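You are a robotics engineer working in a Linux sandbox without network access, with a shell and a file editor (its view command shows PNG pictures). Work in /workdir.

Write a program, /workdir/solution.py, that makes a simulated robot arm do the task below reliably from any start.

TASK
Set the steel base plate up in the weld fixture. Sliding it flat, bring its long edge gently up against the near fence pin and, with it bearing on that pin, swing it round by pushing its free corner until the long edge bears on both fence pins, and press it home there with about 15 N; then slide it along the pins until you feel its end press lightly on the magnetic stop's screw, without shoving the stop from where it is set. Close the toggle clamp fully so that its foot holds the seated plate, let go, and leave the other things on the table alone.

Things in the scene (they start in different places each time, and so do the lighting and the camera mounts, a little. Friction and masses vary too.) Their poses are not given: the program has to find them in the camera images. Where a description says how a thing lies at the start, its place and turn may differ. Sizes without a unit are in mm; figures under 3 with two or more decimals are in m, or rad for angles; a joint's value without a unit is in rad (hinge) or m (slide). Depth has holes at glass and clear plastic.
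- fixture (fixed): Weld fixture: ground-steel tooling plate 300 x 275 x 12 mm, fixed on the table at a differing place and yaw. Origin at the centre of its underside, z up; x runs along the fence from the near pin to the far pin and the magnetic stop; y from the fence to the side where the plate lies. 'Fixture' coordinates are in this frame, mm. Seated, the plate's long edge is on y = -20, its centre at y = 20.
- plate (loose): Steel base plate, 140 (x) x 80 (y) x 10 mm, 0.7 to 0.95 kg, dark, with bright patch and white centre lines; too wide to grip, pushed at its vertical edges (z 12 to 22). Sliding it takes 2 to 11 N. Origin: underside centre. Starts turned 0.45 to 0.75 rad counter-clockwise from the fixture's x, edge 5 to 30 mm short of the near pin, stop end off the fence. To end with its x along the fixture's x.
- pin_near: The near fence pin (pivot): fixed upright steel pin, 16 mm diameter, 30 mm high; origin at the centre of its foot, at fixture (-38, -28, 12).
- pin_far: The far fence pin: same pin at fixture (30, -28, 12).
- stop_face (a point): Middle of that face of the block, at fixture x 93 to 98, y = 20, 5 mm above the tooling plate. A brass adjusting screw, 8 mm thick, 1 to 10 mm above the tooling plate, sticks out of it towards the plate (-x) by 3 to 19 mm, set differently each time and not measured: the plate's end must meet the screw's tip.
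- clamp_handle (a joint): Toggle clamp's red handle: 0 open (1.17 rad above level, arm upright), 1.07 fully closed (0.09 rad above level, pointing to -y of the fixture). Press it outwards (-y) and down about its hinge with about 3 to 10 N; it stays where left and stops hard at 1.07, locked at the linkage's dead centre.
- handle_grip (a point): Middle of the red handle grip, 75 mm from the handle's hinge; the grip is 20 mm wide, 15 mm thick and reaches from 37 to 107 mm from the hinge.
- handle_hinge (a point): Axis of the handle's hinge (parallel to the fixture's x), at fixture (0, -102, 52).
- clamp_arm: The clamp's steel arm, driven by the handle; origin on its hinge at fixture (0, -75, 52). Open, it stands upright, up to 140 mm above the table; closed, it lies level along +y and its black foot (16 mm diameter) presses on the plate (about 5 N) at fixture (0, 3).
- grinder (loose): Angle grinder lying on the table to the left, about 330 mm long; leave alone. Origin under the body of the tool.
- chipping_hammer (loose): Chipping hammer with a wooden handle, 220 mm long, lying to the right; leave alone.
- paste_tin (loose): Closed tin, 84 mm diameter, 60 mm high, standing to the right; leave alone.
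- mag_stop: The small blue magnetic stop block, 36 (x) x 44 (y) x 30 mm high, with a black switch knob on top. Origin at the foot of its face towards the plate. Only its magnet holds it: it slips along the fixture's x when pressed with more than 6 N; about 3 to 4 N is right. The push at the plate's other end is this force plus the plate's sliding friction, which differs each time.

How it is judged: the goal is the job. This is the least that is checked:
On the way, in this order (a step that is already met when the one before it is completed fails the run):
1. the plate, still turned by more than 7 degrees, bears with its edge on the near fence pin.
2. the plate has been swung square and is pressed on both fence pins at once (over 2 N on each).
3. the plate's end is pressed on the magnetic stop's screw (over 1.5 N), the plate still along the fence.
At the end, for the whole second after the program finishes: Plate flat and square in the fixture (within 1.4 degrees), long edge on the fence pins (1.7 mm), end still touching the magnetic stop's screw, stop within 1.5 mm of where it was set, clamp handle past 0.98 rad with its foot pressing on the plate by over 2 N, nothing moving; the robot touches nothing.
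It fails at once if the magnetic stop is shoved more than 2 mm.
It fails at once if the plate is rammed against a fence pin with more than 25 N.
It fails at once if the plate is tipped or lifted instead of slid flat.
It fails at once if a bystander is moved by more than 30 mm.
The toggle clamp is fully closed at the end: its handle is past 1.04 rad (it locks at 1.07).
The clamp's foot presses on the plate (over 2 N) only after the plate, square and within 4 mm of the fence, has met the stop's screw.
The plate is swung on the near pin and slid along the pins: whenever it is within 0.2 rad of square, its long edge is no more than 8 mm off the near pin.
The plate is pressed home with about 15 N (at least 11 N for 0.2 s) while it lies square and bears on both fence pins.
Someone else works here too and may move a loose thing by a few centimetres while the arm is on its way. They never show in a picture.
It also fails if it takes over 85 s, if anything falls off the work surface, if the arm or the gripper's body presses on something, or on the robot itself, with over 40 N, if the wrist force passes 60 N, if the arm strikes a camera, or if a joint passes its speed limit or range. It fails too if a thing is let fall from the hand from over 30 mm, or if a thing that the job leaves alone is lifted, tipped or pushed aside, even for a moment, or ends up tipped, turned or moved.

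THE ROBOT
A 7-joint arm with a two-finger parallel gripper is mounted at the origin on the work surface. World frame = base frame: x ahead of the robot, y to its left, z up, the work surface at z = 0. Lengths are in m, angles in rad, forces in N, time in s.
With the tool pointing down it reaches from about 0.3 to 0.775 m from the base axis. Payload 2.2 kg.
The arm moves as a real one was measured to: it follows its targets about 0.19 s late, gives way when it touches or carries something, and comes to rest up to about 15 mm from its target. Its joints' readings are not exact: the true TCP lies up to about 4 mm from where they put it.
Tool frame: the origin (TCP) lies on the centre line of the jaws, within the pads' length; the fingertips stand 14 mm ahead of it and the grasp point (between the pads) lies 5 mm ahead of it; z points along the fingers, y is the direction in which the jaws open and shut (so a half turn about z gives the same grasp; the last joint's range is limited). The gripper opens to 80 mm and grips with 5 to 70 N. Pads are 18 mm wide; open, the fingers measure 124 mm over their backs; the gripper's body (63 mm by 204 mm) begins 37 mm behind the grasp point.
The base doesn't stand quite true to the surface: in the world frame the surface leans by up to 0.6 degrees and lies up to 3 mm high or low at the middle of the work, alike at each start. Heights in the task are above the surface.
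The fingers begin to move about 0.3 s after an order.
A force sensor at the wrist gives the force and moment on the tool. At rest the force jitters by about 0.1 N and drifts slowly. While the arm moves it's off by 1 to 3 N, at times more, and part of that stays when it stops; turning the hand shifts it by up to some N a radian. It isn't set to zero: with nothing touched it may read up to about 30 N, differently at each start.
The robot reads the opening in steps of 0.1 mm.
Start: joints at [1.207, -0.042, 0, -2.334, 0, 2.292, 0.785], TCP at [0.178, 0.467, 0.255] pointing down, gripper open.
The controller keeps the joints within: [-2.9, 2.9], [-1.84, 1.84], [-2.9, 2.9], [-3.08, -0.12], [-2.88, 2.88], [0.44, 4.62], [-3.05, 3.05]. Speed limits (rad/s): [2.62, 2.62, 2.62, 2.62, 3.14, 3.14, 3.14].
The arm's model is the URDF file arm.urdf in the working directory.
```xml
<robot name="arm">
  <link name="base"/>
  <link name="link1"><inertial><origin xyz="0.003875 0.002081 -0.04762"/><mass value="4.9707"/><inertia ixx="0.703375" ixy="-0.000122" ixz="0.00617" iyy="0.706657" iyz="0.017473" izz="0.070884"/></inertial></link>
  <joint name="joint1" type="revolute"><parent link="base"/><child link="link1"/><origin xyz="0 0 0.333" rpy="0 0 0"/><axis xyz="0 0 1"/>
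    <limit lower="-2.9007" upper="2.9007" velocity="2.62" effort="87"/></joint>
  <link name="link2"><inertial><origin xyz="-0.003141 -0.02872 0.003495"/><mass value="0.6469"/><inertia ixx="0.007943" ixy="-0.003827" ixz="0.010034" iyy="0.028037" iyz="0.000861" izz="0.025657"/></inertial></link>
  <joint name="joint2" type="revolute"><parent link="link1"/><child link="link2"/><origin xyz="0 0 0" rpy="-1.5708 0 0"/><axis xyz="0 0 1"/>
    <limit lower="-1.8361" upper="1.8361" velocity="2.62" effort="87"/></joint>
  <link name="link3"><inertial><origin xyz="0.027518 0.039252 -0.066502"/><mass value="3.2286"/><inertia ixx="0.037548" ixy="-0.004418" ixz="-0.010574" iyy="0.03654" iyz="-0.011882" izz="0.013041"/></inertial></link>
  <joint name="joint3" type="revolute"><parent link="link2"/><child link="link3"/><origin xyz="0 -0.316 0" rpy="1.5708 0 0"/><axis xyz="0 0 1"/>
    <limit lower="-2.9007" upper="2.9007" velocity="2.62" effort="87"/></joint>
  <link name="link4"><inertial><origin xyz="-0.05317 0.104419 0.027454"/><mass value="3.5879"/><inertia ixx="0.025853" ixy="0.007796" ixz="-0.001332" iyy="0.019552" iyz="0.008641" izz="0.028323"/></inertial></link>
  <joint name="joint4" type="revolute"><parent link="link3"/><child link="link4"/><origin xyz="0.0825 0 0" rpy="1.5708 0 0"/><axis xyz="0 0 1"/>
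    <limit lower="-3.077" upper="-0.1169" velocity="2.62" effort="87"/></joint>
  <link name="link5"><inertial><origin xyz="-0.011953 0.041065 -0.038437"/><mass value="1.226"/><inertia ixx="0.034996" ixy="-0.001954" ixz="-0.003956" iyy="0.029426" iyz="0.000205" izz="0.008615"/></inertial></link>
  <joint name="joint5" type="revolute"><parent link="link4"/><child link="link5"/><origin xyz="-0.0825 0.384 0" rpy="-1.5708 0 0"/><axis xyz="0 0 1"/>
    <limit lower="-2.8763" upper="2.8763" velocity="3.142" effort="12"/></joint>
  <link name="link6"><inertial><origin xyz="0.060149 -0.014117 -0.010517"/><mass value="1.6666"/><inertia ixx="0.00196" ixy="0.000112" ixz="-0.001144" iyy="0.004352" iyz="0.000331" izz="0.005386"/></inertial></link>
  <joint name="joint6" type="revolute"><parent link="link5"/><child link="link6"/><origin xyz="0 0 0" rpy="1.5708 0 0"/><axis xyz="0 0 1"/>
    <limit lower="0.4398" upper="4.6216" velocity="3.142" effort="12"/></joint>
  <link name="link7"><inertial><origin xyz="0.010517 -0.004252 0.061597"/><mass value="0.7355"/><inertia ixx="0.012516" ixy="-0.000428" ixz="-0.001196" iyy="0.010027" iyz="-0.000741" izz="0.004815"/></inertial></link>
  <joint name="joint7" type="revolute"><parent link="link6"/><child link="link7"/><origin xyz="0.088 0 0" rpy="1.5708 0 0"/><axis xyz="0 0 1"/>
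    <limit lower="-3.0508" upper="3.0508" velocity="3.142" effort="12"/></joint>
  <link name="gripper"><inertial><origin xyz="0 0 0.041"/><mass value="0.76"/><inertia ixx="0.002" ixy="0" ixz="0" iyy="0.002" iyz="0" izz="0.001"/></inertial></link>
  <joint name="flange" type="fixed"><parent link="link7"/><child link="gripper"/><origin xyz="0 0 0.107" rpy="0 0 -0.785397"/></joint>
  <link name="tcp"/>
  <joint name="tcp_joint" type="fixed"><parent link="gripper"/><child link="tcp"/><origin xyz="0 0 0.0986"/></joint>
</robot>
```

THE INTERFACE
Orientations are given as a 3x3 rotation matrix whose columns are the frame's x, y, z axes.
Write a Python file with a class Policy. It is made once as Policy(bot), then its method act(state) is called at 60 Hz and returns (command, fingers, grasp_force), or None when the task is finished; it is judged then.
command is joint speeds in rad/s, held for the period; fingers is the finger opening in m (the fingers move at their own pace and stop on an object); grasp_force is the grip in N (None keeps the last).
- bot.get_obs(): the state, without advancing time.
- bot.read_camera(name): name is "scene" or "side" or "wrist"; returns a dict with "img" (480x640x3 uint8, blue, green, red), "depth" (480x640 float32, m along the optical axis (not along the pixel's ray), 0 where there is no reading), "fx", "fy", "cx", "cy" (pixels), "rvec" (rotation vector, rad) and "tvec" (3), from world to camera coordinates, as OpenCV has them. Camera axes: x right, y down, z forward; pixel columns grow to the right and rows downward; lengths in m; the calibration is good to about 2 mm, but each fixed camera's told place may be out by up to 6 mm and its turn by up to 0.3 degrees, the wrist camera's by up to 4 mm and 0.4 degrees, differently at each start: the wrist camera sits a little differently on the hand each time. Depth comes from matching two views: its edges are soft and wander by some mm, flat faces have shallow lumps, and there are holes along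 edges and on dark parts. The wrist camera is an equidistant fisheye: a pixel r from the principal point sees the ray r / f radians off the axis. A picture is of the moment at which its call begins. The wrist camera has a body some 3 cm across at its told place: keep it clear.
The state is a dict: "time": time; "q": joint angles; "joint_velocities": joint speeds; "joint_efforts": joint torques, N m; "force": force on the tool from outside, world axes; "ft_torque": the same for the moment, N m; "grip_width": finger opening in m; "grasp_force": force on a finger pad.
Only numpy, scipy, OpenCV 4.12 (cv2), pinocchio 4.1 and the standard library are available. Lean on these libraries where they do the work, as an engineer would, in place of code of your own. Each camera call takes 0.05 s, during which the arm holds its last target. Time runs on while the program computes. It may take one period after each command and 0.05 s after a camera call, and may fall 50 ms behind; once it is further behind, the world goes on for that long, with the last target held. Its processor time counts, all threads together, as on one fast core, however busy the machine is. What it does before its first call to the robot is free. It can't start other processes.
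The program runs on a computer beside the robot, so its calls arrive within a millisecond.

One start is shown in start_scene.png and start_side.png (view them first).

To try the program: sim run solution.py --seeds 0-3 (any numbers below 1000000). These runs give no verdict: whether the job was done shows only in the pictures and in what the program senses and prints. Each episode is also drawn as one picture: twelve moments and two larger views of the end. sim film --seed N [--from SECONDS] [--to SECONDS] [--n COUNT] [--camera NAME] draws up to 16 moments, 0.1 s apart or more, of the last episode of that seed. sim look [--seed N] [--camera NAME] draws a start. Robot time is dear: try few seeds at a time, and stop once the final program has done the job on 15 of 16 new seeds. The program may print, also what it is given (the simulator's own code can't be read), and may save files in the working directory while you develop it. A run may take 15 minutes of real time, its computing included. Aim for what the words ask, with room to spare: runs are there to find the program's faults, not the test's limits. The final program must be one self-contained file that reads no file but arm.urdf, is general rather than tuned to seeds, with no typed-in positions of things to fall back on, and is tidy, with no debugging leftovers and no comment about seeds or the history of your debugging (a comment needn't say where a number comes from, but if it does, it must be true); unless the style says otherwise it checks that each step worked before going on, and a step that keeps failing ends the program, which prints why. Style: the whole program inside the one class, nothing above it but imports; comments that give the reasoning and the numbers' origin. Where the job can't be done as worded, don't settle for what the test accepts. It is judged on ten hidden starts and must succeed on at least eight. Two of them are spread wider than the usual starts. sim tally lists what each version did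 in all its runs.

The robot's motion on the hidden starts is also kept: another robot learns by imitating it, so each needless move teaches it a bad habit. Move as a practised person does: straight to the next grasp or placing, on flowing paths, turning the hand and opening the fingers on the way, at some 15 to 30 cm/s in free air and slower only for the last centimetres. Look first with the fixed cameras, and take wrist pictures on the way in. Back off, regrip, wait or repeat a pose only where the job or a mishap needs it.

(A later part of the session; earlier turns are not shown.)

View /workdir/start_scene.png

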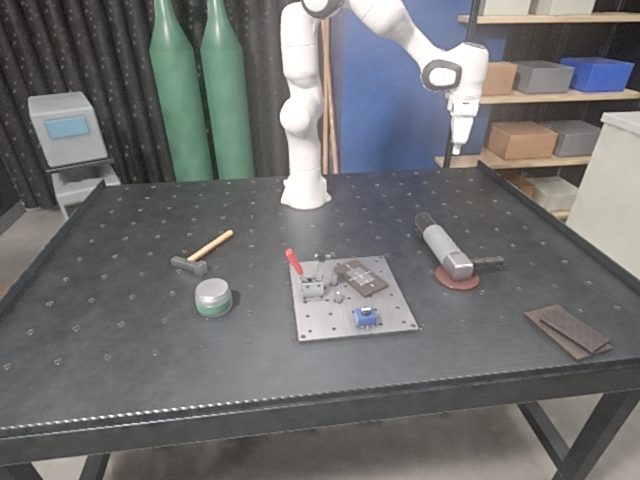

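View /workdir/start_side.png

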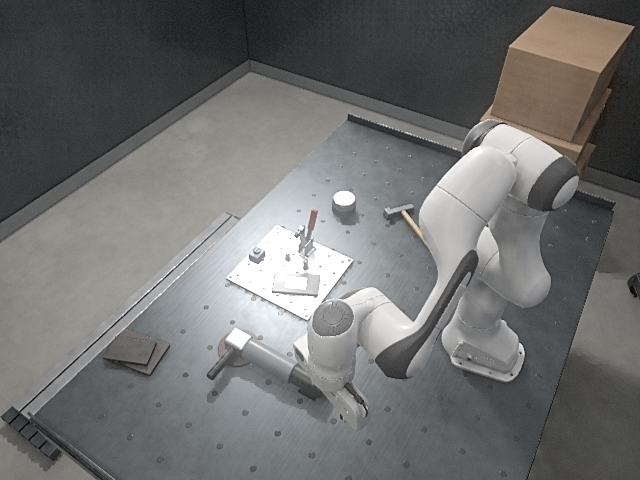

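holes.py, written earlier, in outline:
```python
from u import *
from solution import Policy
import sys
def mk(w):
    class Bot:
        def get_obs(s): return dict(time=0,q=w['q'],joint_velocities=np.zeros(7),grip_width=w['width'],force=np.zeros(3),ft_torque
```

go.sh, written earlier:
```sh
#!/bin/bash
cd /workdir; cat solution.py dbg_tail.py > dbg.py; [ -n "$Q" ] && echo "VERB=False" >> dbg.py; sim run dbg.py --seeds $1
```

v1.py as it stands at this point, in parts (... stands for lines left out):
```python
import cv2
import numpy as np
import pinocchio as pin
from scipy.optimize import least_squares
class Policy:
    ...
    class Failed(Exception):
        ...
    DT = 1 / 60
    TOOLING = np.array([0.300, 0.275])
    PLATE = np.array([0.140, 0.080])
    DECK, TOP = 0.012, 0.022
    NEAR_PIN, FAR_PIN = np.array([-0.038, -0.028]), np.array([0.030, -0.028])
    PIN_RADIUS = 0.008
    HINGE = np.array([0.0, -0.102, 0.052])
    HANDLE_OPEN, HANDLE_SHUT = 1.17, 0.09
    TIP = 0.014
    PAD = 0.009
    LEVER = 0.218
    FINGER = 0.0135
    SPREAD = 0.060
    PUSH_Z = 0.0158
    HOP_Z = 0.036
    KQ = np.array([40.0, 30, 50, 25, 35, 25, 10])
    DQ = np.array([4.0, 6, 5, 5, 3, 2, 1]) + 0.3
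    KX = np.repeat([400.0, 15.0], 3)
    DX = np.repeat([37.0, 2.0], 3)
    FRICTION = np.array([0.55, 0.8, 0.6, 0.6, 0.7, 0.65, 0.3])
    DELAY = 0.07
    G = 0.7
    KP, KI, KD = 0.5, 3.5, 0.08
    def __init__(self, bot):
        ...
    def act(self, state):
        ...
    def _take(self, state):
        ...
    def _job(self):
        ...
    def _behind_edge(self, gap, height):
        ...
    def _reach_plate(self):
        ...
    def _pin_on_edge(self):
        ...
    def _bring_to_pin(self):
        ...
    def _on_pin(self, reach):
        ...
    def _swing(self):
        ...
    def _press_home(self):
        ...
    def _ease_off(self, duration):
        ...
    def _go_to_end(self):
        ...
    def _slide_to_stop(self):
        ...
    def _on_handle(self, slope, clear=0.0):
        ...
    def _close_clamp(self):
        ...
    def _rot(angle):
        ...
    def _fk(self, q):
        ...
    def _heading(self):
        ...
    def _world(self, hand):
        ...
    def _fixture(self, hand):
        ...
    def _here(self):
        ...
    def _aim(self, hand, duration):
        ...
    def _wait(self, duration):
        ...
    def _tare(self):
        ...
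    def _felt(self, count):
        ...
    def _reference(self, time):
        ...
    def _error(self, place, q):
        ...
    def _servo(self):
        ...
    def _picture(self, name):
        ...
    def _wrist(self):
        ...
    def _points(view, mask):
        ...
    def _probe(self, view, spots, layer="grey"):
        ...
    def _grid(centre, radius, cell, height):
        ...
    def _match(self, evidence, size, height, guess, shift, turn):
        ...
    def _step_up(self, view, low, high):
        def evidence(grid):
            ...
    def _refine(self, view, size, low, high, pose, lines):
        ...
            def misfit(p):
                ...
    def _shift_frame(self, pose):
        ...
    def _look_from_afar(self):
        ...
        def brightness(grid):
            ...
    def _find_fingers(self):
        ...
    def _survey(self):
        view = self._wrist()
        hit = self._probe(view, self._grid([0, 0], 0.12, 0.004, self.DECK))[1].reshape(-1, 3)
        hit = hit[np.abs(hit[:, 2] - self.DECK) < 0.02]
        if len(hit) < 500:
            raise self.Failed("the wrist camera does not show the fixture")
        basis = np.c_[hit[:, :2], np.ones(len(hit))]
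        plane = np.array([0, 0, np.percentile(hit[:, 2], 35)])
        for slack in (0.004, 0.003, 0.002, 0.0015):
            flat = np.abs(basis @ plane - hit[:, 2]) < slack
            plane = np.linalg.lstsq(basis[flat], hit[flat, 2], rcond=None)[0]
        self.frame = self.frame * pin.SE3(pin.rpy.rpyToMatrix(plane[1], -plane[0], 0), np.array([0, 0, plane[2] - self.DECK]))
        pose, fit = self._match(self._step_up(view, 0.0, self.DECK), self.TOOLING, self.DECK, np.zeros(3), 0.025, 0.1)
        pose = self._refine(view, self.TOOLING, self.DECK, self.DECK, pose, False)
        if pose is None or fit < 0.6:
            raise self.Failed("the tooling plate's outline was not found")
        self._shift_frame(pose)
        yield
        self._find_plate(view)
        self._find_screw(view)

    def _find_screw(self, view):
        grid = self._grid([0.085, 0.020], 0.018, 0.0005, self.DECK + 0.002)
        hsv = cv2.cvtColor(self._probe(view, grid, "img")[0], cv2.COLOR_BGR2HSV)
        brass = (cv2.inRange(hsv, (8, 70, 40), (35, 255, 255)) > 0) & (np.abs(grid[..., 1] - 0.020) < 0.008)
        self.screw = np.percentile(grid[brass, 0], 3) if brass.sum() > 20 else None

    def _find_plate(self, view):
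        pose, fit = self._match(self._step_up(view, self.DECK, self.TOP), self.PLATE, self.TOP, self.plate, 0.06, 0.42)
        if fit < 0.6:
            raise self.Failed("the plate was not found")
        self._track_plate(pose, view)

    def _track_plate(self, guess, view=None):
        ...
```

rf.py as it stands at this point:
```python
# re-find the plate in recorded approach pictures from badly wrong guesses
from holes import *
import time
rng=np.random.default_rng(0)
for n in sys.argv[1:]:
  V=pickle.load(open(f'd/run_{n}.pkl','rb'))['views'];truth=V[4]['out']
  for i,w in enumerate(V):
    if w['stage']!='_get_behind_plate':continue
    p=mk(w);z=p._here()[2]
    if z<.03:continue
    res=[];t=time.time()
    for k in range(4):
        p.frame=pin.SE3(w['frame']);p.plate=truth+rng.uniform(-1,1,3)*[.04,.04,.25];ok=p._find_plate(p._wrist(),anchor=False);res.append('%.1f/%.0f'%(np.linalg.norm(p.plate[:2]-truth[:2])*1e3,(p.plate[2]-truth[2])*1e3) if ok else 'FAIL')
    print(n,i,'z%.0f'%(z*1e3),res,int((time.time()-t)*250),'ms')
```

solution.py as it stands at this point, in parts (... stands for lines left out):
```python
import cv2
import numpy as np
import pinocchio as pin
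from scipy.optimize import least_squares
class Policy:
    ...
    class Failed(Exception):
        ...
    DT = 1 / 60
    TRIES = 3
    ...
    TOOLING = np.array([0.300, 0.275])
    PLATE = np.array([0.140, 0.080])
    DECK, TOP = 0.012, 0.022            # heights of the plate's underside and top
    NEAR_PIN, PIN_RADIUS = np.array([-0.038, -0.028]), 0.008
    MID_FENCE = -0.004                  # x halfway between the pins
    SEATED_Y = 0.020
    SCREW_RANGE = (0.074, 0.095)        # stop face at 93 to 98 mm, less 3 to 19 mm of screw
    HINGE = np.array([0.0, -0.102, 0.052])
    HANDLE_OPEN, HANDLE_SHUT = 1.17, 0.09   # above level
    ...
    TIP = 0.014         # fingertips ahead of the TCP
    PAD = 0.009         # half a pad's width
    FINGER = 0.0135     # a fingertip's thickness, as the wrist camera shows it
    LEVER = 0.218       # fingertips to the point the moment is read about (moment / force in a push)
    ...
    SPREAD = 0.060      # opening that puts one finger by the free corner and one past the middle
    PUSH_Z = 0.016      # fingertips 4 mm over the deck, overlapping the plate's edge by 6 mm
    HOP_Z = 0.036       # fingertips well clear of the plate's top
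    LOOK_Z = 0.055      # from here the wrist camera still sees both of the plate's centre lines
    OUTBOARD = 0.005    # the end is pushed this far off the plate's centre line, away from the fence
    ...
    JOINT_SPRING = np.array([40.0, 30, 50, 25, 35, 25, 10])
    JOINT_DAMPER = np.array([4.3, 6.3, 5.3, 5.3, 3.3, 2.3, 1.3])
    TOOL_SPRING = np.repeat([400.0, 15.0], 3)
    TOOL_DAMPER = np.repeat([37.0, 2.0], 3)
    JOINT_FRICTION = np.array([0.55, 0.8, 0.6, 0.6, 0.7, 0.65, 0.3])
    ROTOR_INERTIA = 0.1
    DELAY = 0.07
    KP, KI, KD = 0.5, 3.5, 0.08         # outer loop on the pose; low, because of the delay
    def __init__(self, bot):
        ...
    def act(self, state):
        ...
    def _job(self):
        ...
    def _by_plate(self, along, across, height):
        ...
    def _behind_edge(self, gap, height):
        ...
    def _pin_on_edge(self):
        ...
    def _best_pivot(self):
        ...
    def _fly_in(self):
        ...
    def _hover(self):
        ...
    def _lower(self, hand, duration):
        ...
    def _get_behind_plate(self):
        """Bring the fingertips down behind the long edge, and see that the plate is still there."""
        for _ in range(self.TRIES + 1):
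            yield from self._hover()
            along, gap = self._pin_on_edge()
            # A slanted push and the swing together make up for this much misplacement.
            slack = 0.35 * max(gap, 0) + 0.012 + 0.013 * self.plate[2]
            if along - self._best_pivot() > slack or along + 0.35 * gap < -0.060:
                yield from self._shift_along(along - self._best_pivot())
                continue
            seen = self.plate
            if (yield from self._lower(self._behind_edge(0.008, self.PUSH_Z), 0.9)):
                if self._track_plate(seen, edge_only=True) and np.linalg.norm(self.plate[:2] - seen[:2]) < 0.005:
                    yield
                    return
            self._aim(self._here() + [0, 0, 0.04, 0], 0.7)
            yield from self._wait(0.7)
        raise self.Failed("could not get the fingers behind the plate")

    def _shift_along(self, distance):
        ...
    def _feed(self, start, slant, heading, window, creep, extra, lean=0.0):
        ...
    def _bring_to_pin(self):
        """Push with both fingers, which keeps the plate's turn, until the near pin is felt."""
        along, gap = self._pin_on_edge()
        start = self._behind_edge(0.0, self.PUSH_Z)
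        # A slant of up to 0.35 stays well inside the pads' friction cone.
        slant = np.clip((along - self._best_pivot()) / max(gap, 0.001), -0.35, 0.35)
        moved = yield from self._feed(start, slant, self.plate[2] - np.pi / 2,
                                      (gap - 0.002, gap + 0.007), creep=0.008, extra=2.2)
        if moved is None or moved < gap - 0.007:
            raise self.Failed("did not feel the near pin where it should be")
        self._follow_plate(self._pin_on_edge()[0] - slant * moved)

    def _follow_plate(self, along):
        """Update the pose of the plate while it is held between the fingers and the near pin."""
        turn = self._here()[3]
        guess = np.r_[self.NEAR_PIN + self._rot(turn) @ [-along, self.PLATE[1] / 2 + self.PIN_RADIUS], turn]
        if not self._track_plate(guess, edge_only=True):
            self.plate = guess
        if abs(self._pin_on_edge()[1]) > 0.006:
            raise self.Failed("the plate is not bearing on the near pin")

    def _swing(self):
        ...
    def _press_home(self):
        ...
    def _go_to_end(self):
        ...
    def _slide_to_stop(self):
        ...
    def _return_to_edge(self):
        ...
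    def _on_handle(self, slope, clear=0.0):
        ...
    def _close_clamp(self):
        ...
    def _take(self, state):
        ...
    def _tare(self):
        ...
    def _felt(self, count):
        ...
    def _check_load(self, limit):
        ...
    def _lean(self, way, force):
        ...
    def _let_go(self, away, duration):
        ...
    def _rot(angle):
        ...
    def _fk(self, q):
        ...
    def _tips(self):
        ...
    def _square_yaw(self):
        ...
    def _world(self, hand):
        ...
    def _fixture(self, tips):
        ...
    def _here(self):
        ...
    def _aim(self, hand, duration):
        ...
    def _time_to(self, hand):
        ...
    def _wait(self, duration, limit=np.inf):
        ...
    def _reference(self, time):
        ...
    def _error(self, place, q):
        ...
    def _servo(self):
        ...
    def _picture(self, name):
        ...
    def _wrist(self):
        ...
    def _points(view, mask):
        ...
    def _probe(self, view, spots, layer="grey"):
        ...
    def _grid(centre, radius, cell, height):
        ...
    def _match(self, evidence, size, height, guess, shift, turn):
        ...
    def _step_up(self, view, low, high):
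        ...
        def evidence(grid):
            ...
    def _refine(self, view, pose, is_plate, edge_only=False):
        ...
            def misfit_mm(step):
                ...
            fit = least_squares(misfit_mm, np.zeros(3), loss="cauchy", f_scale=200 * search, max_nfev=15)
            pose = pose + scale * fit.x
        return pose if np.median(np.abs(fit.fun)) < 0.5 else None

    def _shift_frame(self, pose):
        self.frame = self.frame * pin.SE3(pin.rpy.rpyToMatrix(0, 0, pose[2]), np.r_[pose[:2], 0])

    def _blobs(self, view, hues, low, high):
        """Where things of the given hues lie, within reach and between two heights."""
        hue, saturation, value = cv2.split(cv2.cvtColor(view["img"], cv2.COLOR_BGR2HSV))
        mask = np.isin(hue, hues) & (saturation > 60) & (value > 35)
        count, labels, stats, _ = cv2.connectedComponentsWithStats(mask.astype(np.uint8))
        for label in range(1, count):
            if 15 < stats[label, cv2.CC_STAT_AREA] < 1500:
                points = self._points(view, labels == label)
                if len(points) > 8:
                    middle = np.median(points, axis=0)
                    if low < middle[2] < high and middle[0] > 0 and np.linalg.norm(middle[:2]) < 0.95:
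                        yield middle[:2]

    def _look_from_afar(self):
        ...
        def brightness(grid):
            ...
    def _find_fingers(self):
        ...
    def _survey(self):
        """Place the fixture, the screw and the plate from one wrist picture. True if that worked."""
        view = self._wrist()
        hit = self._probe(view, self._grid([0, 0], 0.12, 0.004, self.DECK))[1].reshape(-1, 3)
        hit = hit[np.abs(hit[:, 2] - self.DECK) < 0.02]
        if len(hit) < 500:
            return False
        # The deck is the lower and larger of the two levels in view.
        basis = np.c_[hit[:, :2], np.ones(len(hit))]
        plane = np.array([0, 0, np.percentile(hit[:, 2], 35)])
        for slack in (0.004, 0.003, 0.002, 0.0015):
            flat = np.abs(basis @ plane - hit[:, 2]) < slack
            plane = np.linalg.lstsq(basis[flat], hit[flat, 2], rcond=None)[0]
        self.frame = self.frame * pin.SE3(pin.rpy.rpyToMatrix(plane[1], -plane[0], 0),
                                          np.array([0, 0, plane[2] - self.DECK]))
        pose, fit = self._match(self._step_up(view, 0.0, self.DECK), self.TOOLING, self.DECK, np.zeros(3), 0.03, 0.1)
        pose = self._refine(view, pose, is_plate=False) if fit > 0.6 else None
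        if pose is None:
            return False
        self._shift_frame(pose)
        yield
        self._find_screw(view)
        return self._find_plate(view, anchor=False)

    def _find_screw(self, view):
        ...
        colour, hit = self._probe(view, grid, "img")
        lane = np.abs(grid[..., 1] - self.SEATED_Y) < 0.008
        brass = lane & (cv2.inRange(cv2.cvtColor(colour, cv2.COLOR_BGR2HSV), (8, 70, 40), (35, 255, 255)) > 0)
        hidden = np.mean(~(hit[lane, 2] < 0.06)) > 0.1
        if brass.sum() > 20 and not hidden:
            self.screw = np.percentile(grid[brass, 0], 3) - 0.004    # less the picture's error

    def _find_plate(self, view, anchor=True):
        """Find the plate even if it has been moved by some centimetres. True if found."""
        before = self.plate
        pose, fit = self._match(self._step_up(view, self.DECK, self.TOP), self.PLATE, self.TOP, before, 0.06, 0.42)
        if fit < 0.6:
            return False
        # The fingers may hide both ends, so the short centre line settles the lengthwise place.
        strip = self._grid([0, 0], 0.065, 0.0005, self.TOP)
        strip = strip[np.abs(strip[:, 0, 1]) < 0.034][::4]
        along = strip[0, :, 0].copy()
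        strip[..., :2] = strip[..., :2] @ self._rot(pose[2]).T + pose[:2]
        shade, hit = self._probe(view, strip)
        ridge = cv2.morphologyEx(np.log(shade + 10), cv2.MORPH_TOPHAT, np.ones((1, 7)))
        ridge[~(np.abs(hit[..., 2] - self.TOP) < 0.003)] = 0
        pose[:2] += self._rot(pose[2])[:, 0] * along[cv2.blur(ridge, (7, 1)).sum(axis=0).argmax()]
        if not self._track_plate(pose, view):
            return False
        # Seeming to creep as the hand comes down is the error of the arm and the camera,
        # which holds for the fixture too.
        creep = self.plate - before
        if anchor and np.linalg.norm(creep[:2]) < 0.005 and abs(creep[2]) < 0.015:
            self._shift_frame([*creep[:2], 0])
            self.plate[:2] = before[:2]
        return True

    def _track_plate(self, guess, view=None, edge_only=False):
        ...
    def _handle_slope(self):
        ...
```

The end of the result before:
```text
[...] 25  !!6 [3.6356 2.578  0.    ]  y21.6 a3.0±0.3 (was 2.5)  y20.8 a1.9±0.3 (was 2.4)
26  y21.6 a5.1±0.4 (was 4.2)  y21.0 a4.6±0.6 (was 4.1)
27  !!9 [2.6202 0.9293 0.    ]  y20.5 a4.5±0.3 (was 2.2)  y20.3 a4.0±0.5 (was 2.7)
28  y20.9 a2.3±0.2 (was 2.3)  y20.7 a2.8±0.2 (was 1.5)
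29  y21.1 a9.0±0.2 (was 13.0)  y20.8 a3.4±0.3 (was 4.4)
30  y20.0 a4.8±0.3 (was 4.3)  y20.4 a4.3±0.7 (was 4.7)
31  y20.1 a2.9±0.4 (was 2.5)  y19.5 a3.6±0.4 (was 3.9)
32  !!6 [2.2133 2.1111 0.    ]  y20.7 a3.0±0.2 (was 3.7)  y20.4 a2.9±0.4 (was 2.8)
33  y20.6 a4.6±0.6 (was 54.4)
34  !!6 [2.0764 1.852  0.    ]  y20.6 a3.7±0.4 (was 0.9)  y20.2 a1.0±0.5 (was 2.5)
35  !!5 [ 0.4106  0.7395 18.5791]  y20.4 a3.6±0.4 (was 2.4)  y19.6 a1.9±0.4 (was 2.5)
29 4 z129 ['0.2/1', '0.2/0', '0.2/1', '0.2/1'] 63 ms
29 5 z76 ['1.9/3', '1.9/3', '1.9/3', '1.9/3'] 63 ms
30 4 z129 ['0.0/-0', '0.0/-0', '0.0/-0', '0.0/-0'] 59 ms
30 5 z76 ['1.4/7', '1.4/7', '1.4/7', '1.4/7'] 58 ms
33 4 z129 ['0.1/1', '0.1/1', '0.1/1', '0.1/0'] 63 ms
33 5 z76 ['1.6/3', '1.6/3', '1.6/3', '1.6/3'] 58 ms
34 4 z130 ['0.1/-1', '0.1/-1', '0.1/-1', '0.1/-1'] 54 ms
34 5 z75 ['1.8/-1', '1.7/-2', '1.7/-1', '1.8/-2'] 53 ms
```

```bash
cd /workdir; python3 - <<'E'
from holes import *
V=pickle.load(open('d/run_35.pkl','rb'))['views'];w=V[5];p=mk(w);p._track_plate(w['out']);print(V[3]['out'],V[4]['out'],w['out'],p.plate)
E
Q=1 ./go.sh 2014 | grep -v -e drawn -e printed -e slope; Q=1 ./go.sh 3000-3007 | grep -v -e drawn -e printed -e slope -e saved; python3 audit.py $(seq 36 44) 2>/dev/null
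```

```text
[-0.0433  0.0491  0.5793] [-0.0442  0.0518  0.5852] [-0.0435  0.0499  0.5886] [-0.0437  0.0499  0.5933]
seed 2014: ran (23.53 s)
  peaks (forces smoothed over 0.04 s; joint_speed as a share of its limit): {'wrist_N': 16.5, 'joint_speed': 0.29}
    saved 36 mount [-0.9  0.5  4.2] frame [ 0.57  -0.005  0.002] [-0.011 -0.014  0.021]
1 run
seed 3000: ran (24.15 s)
  peaks (forces smoothed over 0.04 s; joint_speed as a share of its limit): {'wrist_N': 16.21, 'joint_speed': 0.28}
seed 3001: ran (24.17 s, 0.12 s of it while the program computed)
  peaks (forces smoothed over 0.04 s; joint_speed as a share of its limit): {'wrist_N': 16.26, 'joint_speed': 0.33}
seed 3002: ran (24.78 s)
  peaks (forces smoothed over 0.04 s; joint_speed as a share of its limit): {'wrist_N': 15.7, 'joint_speed': 0.27}
seed 3003: ran (22.99 s, 0.06 s of it while the program computed)
  peaks (forces smoothed over 0.04 s; joint_speed as a share of its limit): {'wrist_N': 16.32, 'joint_speed': 0.3}
seed 3004: ran (14.25 s)
  peaks (forces smoothed over 0.04 s; joint_speed as a share of its limit): {'wrist_N': 16.88, 'joint_speed': 0.32}
    Stopped: the plate was pressed home but does not lie on the fence
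seed 3005: ran (22.65 s)
  peaks (forces smoothed over 0.04 s; joint_speed as a share of its limit): {'wrist_N': 17.33, 'joint_speed': 0.34}
seed 3006: ran (23.87 s)
  peaks (forces smoothed over 0.04 s; joint_speed as a share of its limit): {'wrist_N': 15.72, 'joint_speed': 0.28}
seed 3007: ran (23.17 s)
  peaks (forces smoothed over 0.04 s; joint_speed as a share of its limit): {'wrist_N': 16.94, 'joint_speed': 0.31}
8 run
run 36 T22.1 start th0.68 s-45 gap17 | drag3.1 swingN 2.3..6.2 gap-0.2..0.2 | press 16.1 cop-9 | screw+3.4 z15.5..16.2 Fz>-1.0 | end57.4 ang1 gaps -0.3 -0.2 | end78.8 ang2 gaps -0.0 0.1 est79.5 | stop -0.6 0.7 | handle [0.093]
run 37 T21.5 start th0.62 s-34 gap21 | drag5.0 swingN 4.0..8.3 gap-0.3..-0.2 | press 16.3 cop-5 | screw+3.3 z15.6..16.6 Fz>0.5 | end55.5 ang0 gaps 0.3 0.3 | end76.6 ang0 gaps -0.1 -0.0 est77.5 | stop -0.2 0.4 | handle [0.095]
run 38 T23.3 start th0.67 s-39 gap21 | drag2.7 swingN 2.5..5.5 gap-0.1..0.2 | press 15.4 cop-5 | screw+3.3 z15.5..16.3 Fz>-0.5 | end55.3 ang-0 gaps 0.6 0.6 | end77.3 ang1 gaps 0.2 0.3 est76.0 | stop -0.2 -0.4 | handle [0.094]
run 39 T22.7 start th0.72 s-39 gap13 | drag3.3 swingN 2.3..6.6 gap-0.8..0.1 | press 15.9 cop-8 | screw+3.3 z15.3..16.8 Fz>-0.9 | noholes | end86.8 ang2 gaps 0.1 0.2 est85.0 | stop -0.4 -1.0 | handle [0.095]
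run 40 T22.6 start th0.55 s-28 gap24 | drag4.3 swingN 3.1..7.6 gap-3.0..-2.9 | press 16.1 cop-4 | screw+3.3 z15.5..16.6 Fz>-0.6 | end54.6 ang-1 gaps 0.3 0.3 | end85.7 ang-0 gaps 0.5 0.5 est85.0 | stop 0.2 -0.2 | handle [0.095]
run 41 T12.8 start th0.50 s-25 gap21 | drag4.0 swingN 4.5..9.0 gap4.4..5.1 | press 16.4 cop-7 INCOMPLETE IndexError('too many indices for array: array is 1-dimensional, but 2 were indexed')
run 42 T21.2 start th0.58 s-38 gap20 | drag5.6 swingN 4.3..8.8 gap-1.1..-0.9 | press 17.3 cop-3 | screw+3.5 z15.6..16.7 Fz>-0.6 | noholes | end80.9 ang-0 gaps 0.0 0.0 est81.0 | stop -0.2 0.2 | handle [0.094]
run 43 T22.4 start th0.68 s-37 gap18 | drag3.6 swingN 2.7..7.0 gap0.2..0.3 | press 15.8 cop-2 | screw+3.4 z15.5..16.6 Fz>-0.3 | end55.0 ang-2 gaps 0.1 -0.0 | end75.0 ang2 gaps 0.1 0.2 est75.0 | stop -0.6 1.0 | handle [0.093]
run 44 T21.7 start th0.47 s-26 gap25 | drag3.8 swingN 3.1..7.0 gap0.2..0.3 | press 16.5 cop-7 | screw+3.4 z15.4..16.7 Fz>-1.3 | end58.1 ang2 gaps -0.2 -0.1 | end85.6 ang2 gaps -0.1 0.0 est85.5 | stop 1.5 0.4 | handle [0.093]
```

```bash
cd /workdir; python3 - <<'E'
from holes import *
for n in (41,40):
  V=pickle.load(open(f'd/run_{n}.pkl','rb'))['views']
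  for i,w in enumerate(V[3:-3]): print(n,i+3,w['stage'],'%.2f'%w['t'],w['plate'],w.get('out'),w['frame'][:3,3],mk(w)._here())
E
python3 holes.py 41 40; python3 sv.py 41 40
```

View /workdir/pics/o.png

```text
41 3 _fly_in 2.28 [-0.042  0.042  0.5  ] [-0.0491  0.0444  0.5039] [ 0.4661 -0.0072  0.    ] [-0.0809  0.1386  0.2314 -0.0225]
41 4 _get_behind_plate 3.00 [-0.0491  0.0444  0.5039] [-0.05    0.0495  0.5209] [ 0.4767 -0.0173  0.0019] [-0.068   0.1069  0.1295  0.2975]
41 5 _get_behind_plate 3.37 [-0.05    0.0495  0.5209] [-0.0509  0.0459  0.5082] [ 0.4767 -0.0173  0.0012] [-0.0702  0.1054  0.0757  0.4568]
41 6 _get_behind_plate 4.33 [-0.05    0.0495  0.5082] [-0.0504  0.0496  0.5082] [ 0.4759 -0.0209  0.0011] [-0.0671  0.1048  0.0161  0.51  ]
41 7 _bring_to_pin 6.47 [-0.0504  0.0496  0.5082] [-0.0352  0.0342  0.5069] [ 0.4759 -0.0209  0.0008] [-0.0473  0.0834  0.0158  0.5069]
41 8 _swing 7.18 [-0.0352  0.0342  0.5069] [-0.0291  0.033   0.4071] [ 0.4759 -0.0209  0.001 ] [-0.0359  0.0839  0.0154  0.4071]
41 9 _swing 7.90 [-0.0291  0.033   0.4071] [-0.0191  0.0291  0.1934] [ 0.4759 -0.0209  0.0008] [-0.0147  0.0804  0.0156  0.1934]
41 10 _go_to_end 11.90 [-0.0131  0.02    0.    ] [-0.0135  0.0264  0.0033] [ 0.4759 -0.0209  0.0008] [-0.1081  0.0251  0.0161 -0.0013]
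40 3 _fly_in 1.78 [-0.046  0.042  0.55 ] [-0.0514  0.0486  0.5464] [0.507  0.1221 0.    ] [-0.1048  0.1437  0.2321 -0.0514]
40 4 _get_behind_plate 2.50 [-0.0514  0.0486  0.5464] [-0.0533  0.0519  0.5532] [0.5174 0.1194 0.0033] [-0.0719  0.1036  0.1293  0.315 ]
40 5 _get_behind_plate 2.87 [-0.0514  0.0486  0.5532] [-0.0533  0.0505  0.5615] [0.5151 0.1225 0.002 ] [-0.0729  0.1034  0.076   0.487 ]
40 6 _get_behind_plate 3.83 [-0.0514  0.0486  0.5615] [-0.0503  0.0463  0.5615] [0.513  0.1242 0.0017] [-0.0716  0.1036  0.0161  0.5619]
40 7 _bring_to_pin 6.67 [-0.0503  0.0463  0.5615] [-0.0309  0.0296  0.5605] [0.513  0.1242 0.0014] [-0.0461  0.0782  0.0159  0.5605]
40 8 _swing 7.38 [-0.0309  0.0296  0.5605] [-0.0258  0.0284  0.4615] [0.513  0.1242 0.0011] [-0.036   0.0781  0.016   0.4615]
40 9 _swing 8.10 [-0.0258  0.0284  0.4615] [-0.017   0.024   0.2516] [0.513  0.1242 0.0011] [-0.0165  0.0748  0.0158  0.2516]
40 10 _go_to_end 12.35 [-0.0126  0.02    0.    ] [-0.0154  0.0184  0.0035] [0.513  0.1242 0.0008] [-0.108   0.0253  0.0164 -0.0007]
40 11 _slide_to_stop 16.98 [-0.0154  0.0184  0.0035] [0.0153 0.0182 0.0038] [0.513  0.1242 0.001 ] [-0.0717  0.0223  0.0157  0.0045]
40 12 _close_clamp 22.30 [0.0153 0.0182 0.0038] None [0.513  0.1242 0.0007] [ 0.0021 -0.19    0.113  -0.0014]
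  hole -0.125 0.055 [-1.69  5.01] 977
  hole -0.125 0.11 [-1.91  4.99] 966
  hole -0.075 0.11 [-1.8  5.1] 952
  hole -0.025 0.11 [-1.82  5.2 ] 918
41 _go_to_end [-13.5151  26.3848   3.3299] tilt [-0.0011  0.0031  0.0119] toolR [-3.1394 -0.0005  1.6227]
  hole -0.125 0.055 [-0.11 -2.44] 1183
  hole -0.025 0.11 [-0.22 -1.96] 1212
40 _go_to_end [-15.3515  18.3511   3.4777] tilt [-0.0013  0.003   0.012 ] toolR [-3.1393 -0.0001  1.6802]
  hole -0.125 0.055 [-0.29 -2.87] 1140
  hole -0.125 0.11 [-0.72 -2.91] 1177
  hole -0.075 0.055 [-0.41 -2.64] 1187
  hole -0.075 0.11 [-0.73 -2.71] 1120
  hole -0.025 0.11 [-0.67 -2.47] 1134
  hole 0.025 0.11 [-0.98 -2.45] 1206
40 _slide_to_stop [15.3436 18.1655  3.8143] tilt [-0.001   0.0025  0.0116] toolR [3.1411 0.0003 1.6854]
41 coarse err [-10.6498  10.0532  -1.9493] -0.003 [ 7.0591 -2.3879 -3.876 ] | [ 0.4767 -0.0173  0.0019] [-0.0079 -0.0096  0.0532] [-0.0491  0.0444  0.5039] 0.075 [-0.0253  0.0207]
40 coarse err [-10.3551   2.7603  -3.2763] -0.022 [ 5.4279 -6.5664  3.6122] | [0.5174 0.1194 0.0033] [-0.0152 -0.0147  0.1101] [-0.0514  0.0486  0.5464] 0.082 [-0.0283  0.0244]
```

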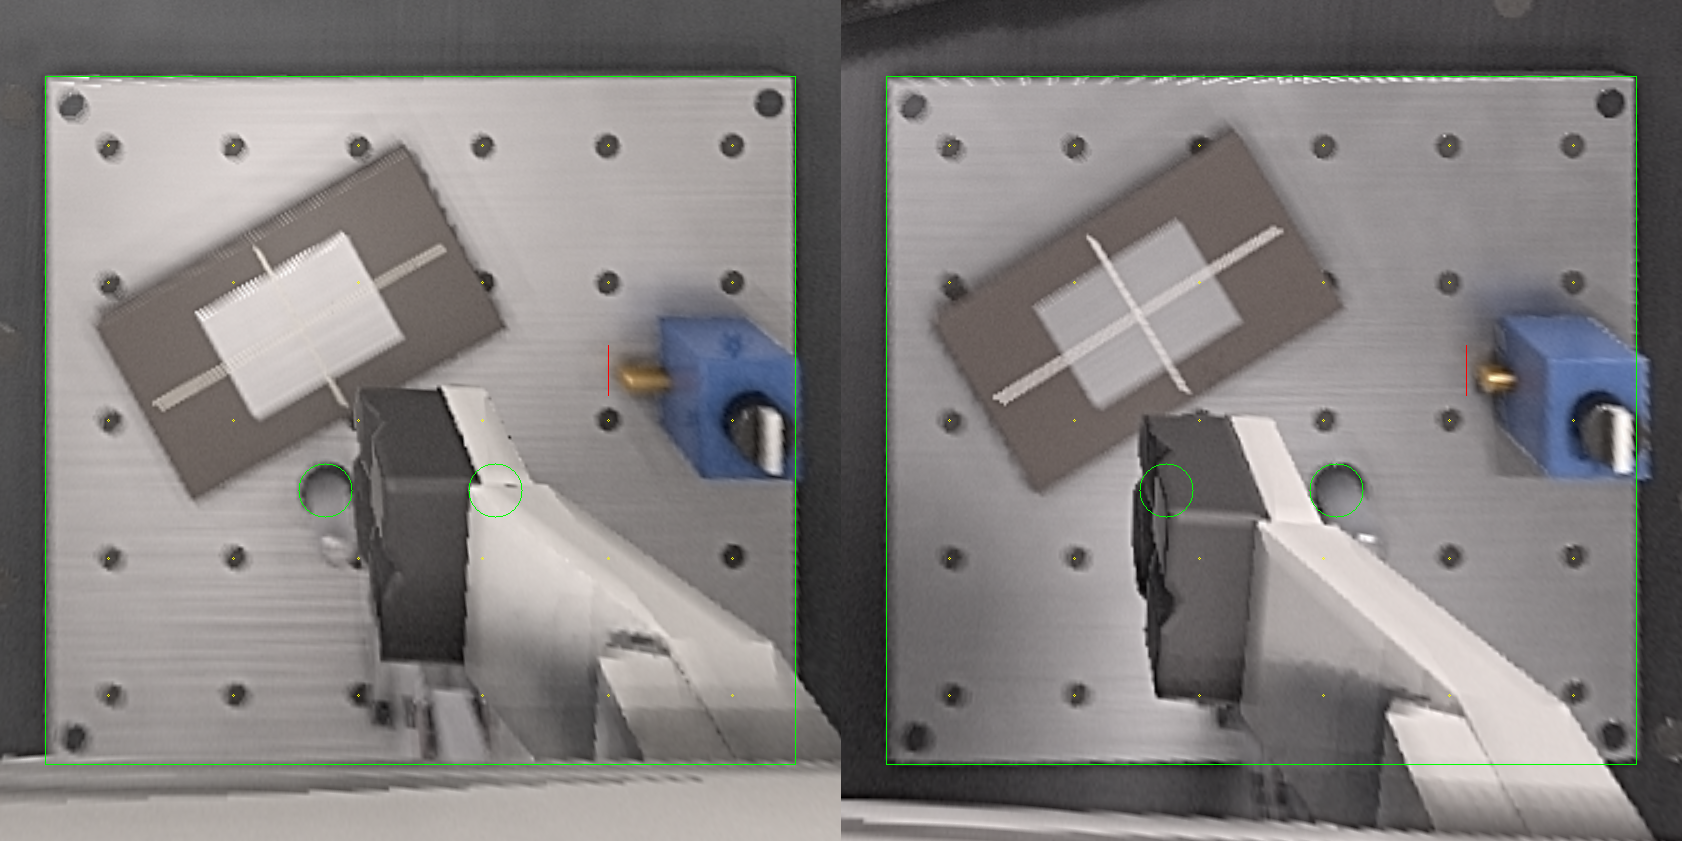

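```bash
cd /workdir; python3 - <<'E'
s=open('solution.py').read()
def rep(a,b):
    global s
    assert a in s,a
    s=s.replace(a,b)
rep('''        if not self._track_plate(pose, view):
            return False
        # Seeming to creep as the hand comes down is the error of the arm and the camera,
        # which holds for the fixture too.
        creep = self.plate - before
        if anchor and np.linalg.norm(creep[:2]) < 0.005 and abs(creep[2]) < 0.015:
            self._shift_frame([*creep[:2], 0])
            self.plate[:2] = before[:2]
        return True
''','''        return self._track_plate(pose, view)
''')
rep("def _find_plate(self, view, anchor=True):","def _find_plate(self, view):")
rep('''        before = self.plate
        pose, fit = self._match(self._step_up(view, self.DECK, self.TOP), self.PLATE, self.TOP, before, 0.06, 0.42)''','''        pose, fit = self._match(self._step_up(view, self.DECK, self.TOP), self.PLATE, self.TOP, self.plate, 0.06, 0.42)''')
rep("self._find_plate(view, anchor=False)","self._find_plate(view)")
rep('''        for _ in range(self.TRIES + 1):
            yield from self._hover()''','''        surveyed = self.plate
        for _ in range(self.TRIES + 1):
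            yield from self._hover()''')
rep('''np.linalg.norm(self.plate[:2] - seen[:2]) < 0.005:
                    yield
''','''np.linalg.norm(self.plate[:2] - seen[:2]) < 0.006:
                    # A few mm since the survey, taken on the move, is not the plate moving but
                    # the error of the arm and the camera, which holds for the fixture too.
                    creep = self.plate[:2] - surveyed[:2]
                    if np.linalg.norm(creep) < 0.007:
                        self._correct_frame(creep)
                    yield
''')
rep('''        self._follow_plate(self._pin_on_edge()[0] - slant * moved)
''','''        self._follow_plate(self._pin_on_edge()[0] - slant * moved)
        # The plate now touches the pin, so any gap that seems left is error too.
        self._correct_frame(self._rot(self.plate[2]) @ [0, self._pin_on_edge()[1]])
''')
rep("if abs(self._pin_on_edge()[1]) > 0.006:","if abs(self._pin_on_edge()[1]) > 0.007:")
rep('''    def _blobs(self''','''    def _correct_frame(self, step):
        """Move the fixture by `step` in the world, leaving the plate where it was seen."""
        self._shift_frame(np.r_[step, 0])
        self.plate = self.plate - np.r_[step, 0]

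    def _blobs(self''')
open('solution.py','w').write(s)
E
sed -i 's/,anchor=False//' rf.py; python3 rf.py $(seq 21 44) | awk '{print}' | grep -v "z1[23]. \['0\.[0-4]/-\?[0-2]', '0\.[0-4]/-\?[0-2]', '0\.[0-4]/-\?[0-2]', '0\.[0-4]/-\?[0-2]'"; Q=1 ./go.sh 3004 | grep -v -e drawn -e printed -e slope; python3 audit.py 45
```

```text
21 5 z76 ['1.5/2', '1.5/2', '1.5/2', '1.5/2'] 48 ms
22 5 z76 ['1.8/2', '1.9/2', '1.9/1', '1.8/2'] 42 ms
23 5 z76 ['1.4/1', '1.5/1', '1.5/1', '1.5/1'] 46 ms
24 4 z129 ['1.4/-4', '1.4/-4', '1.3/-3', '1.4/-4'] 48 ms
24 5 z76 ['3.0/2', '3.0/3', '3.0/2', '3.0/4'] 47 ms
25 5 z76 ['1.7/2', '1.7/1', '1.6/2', '1.7/1'] 38 ms
26 5 z76 ['0.9/2', '0.8/2', '0.8/2', '0.8/1'] 52 ms
27 4 z129 ['0.1/-1', '0.1/-3', '0.2/-3', '0.2/-3'] 37 ms
27 5 z76 ['3.9/2', '3.9/3', '3.9/3', '3.9/3'] 37 ms
28 5 z76 ['2.5/5', '2.5/6', '2.5/5', '2.5/5'] 58 ms
29 5 z76 ['1.9/3', '1.9/3', '1.9/3', '1.8/3'] 41 ms
30 5 z76 ['1.4/7', '1.5/6', '1.4/7', '1.4/6'] 60 ms
31 4 z130 ['0.5/-1', '0.5/-2', '0.5/-1', '0.5/-1'] 59 ms
31 5 z76 ['2.3/-1', '2.3/-0', '2.3/-0', '2.3/0'] 56 ms
32 5 z76 ['3.0/-2', '3.0/-3', '3.0/-2', '3.0/-2'] 64 ms
33 5 z76 ['1.6/3', '1.6/2', '1.6/3', '1.6/2'] 61 ms
34 5 z75 ['1.7/-1', '1.7/-2', '1.7/-1', '1.7/-1'] 57 ms
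35 5 z76 ['2.1/8', '1.1/24', '1.8/12', '2.0/10'] 60 ms
36 5 z76 ['1.7/3', '1.7/3', '1.8/2', '1.7/3'] 57 ms
37 5 z76 ['1.2/4', '1.2/3', '1.2/4', '1.2/3'] 55 ms
38 5 z76 ['1.3/1', '1.3/0', '1.3/0', '1.3/1'] 60 ms
39 5 z76 ['1.7/2', '1.7/2', '1.7/2', '1.7/2'] 60 ms
40 5 z76 ['1.6/11', '1.5/9', '1.6/11', '1.5/8'] 45 ms
41 4 z130 ['0.0/-0', '0.0/0', 'FAIL', '0.0/0'] 60 ms
41 5 z76 ['3.8/-13', '3.8/-12', '3.8/-13', '3.8/-13'] 55 ms
42 5 z76 ['2.0/14', '2.0/13', '2.1/13', '2.1/14'] 54 ms
43 5 z76 ['3.2/1', '3.3/-0', '3.3/-1', '3.3/0'] 47 ms
44 5 z76 ['2.5/4', '2.5/4', '2.5/5', '2.5/4'] 56 ms
seed 3004: ran (22.98 s)
  peaks (forces smoothed over 0.04 s; joint_speed as a share of its limit): {'wrist_N': 17.02, 'joint_speed': 0.32}
    saved 45 mount [-0.8  1.  -0.6] frame [ 0.474 -0.016  0.001] [-0.008 -0.01   0.053]
1 run
run 45 T21.5 start th0.50 s-25 gap21 | drag3.9 swingN 3.2..7.0 gap-0.3..-0.1 | press 16.6 cop-7 | screw+3.4 z15.3..16.6 Fz>-1.5 | end58.0 ang1 gaps 0.2 0.2 | end78.2 ang1 gaps 0.3 0.3 est78.0 | stop -0.9 -0.4 | handle [0.094]
```

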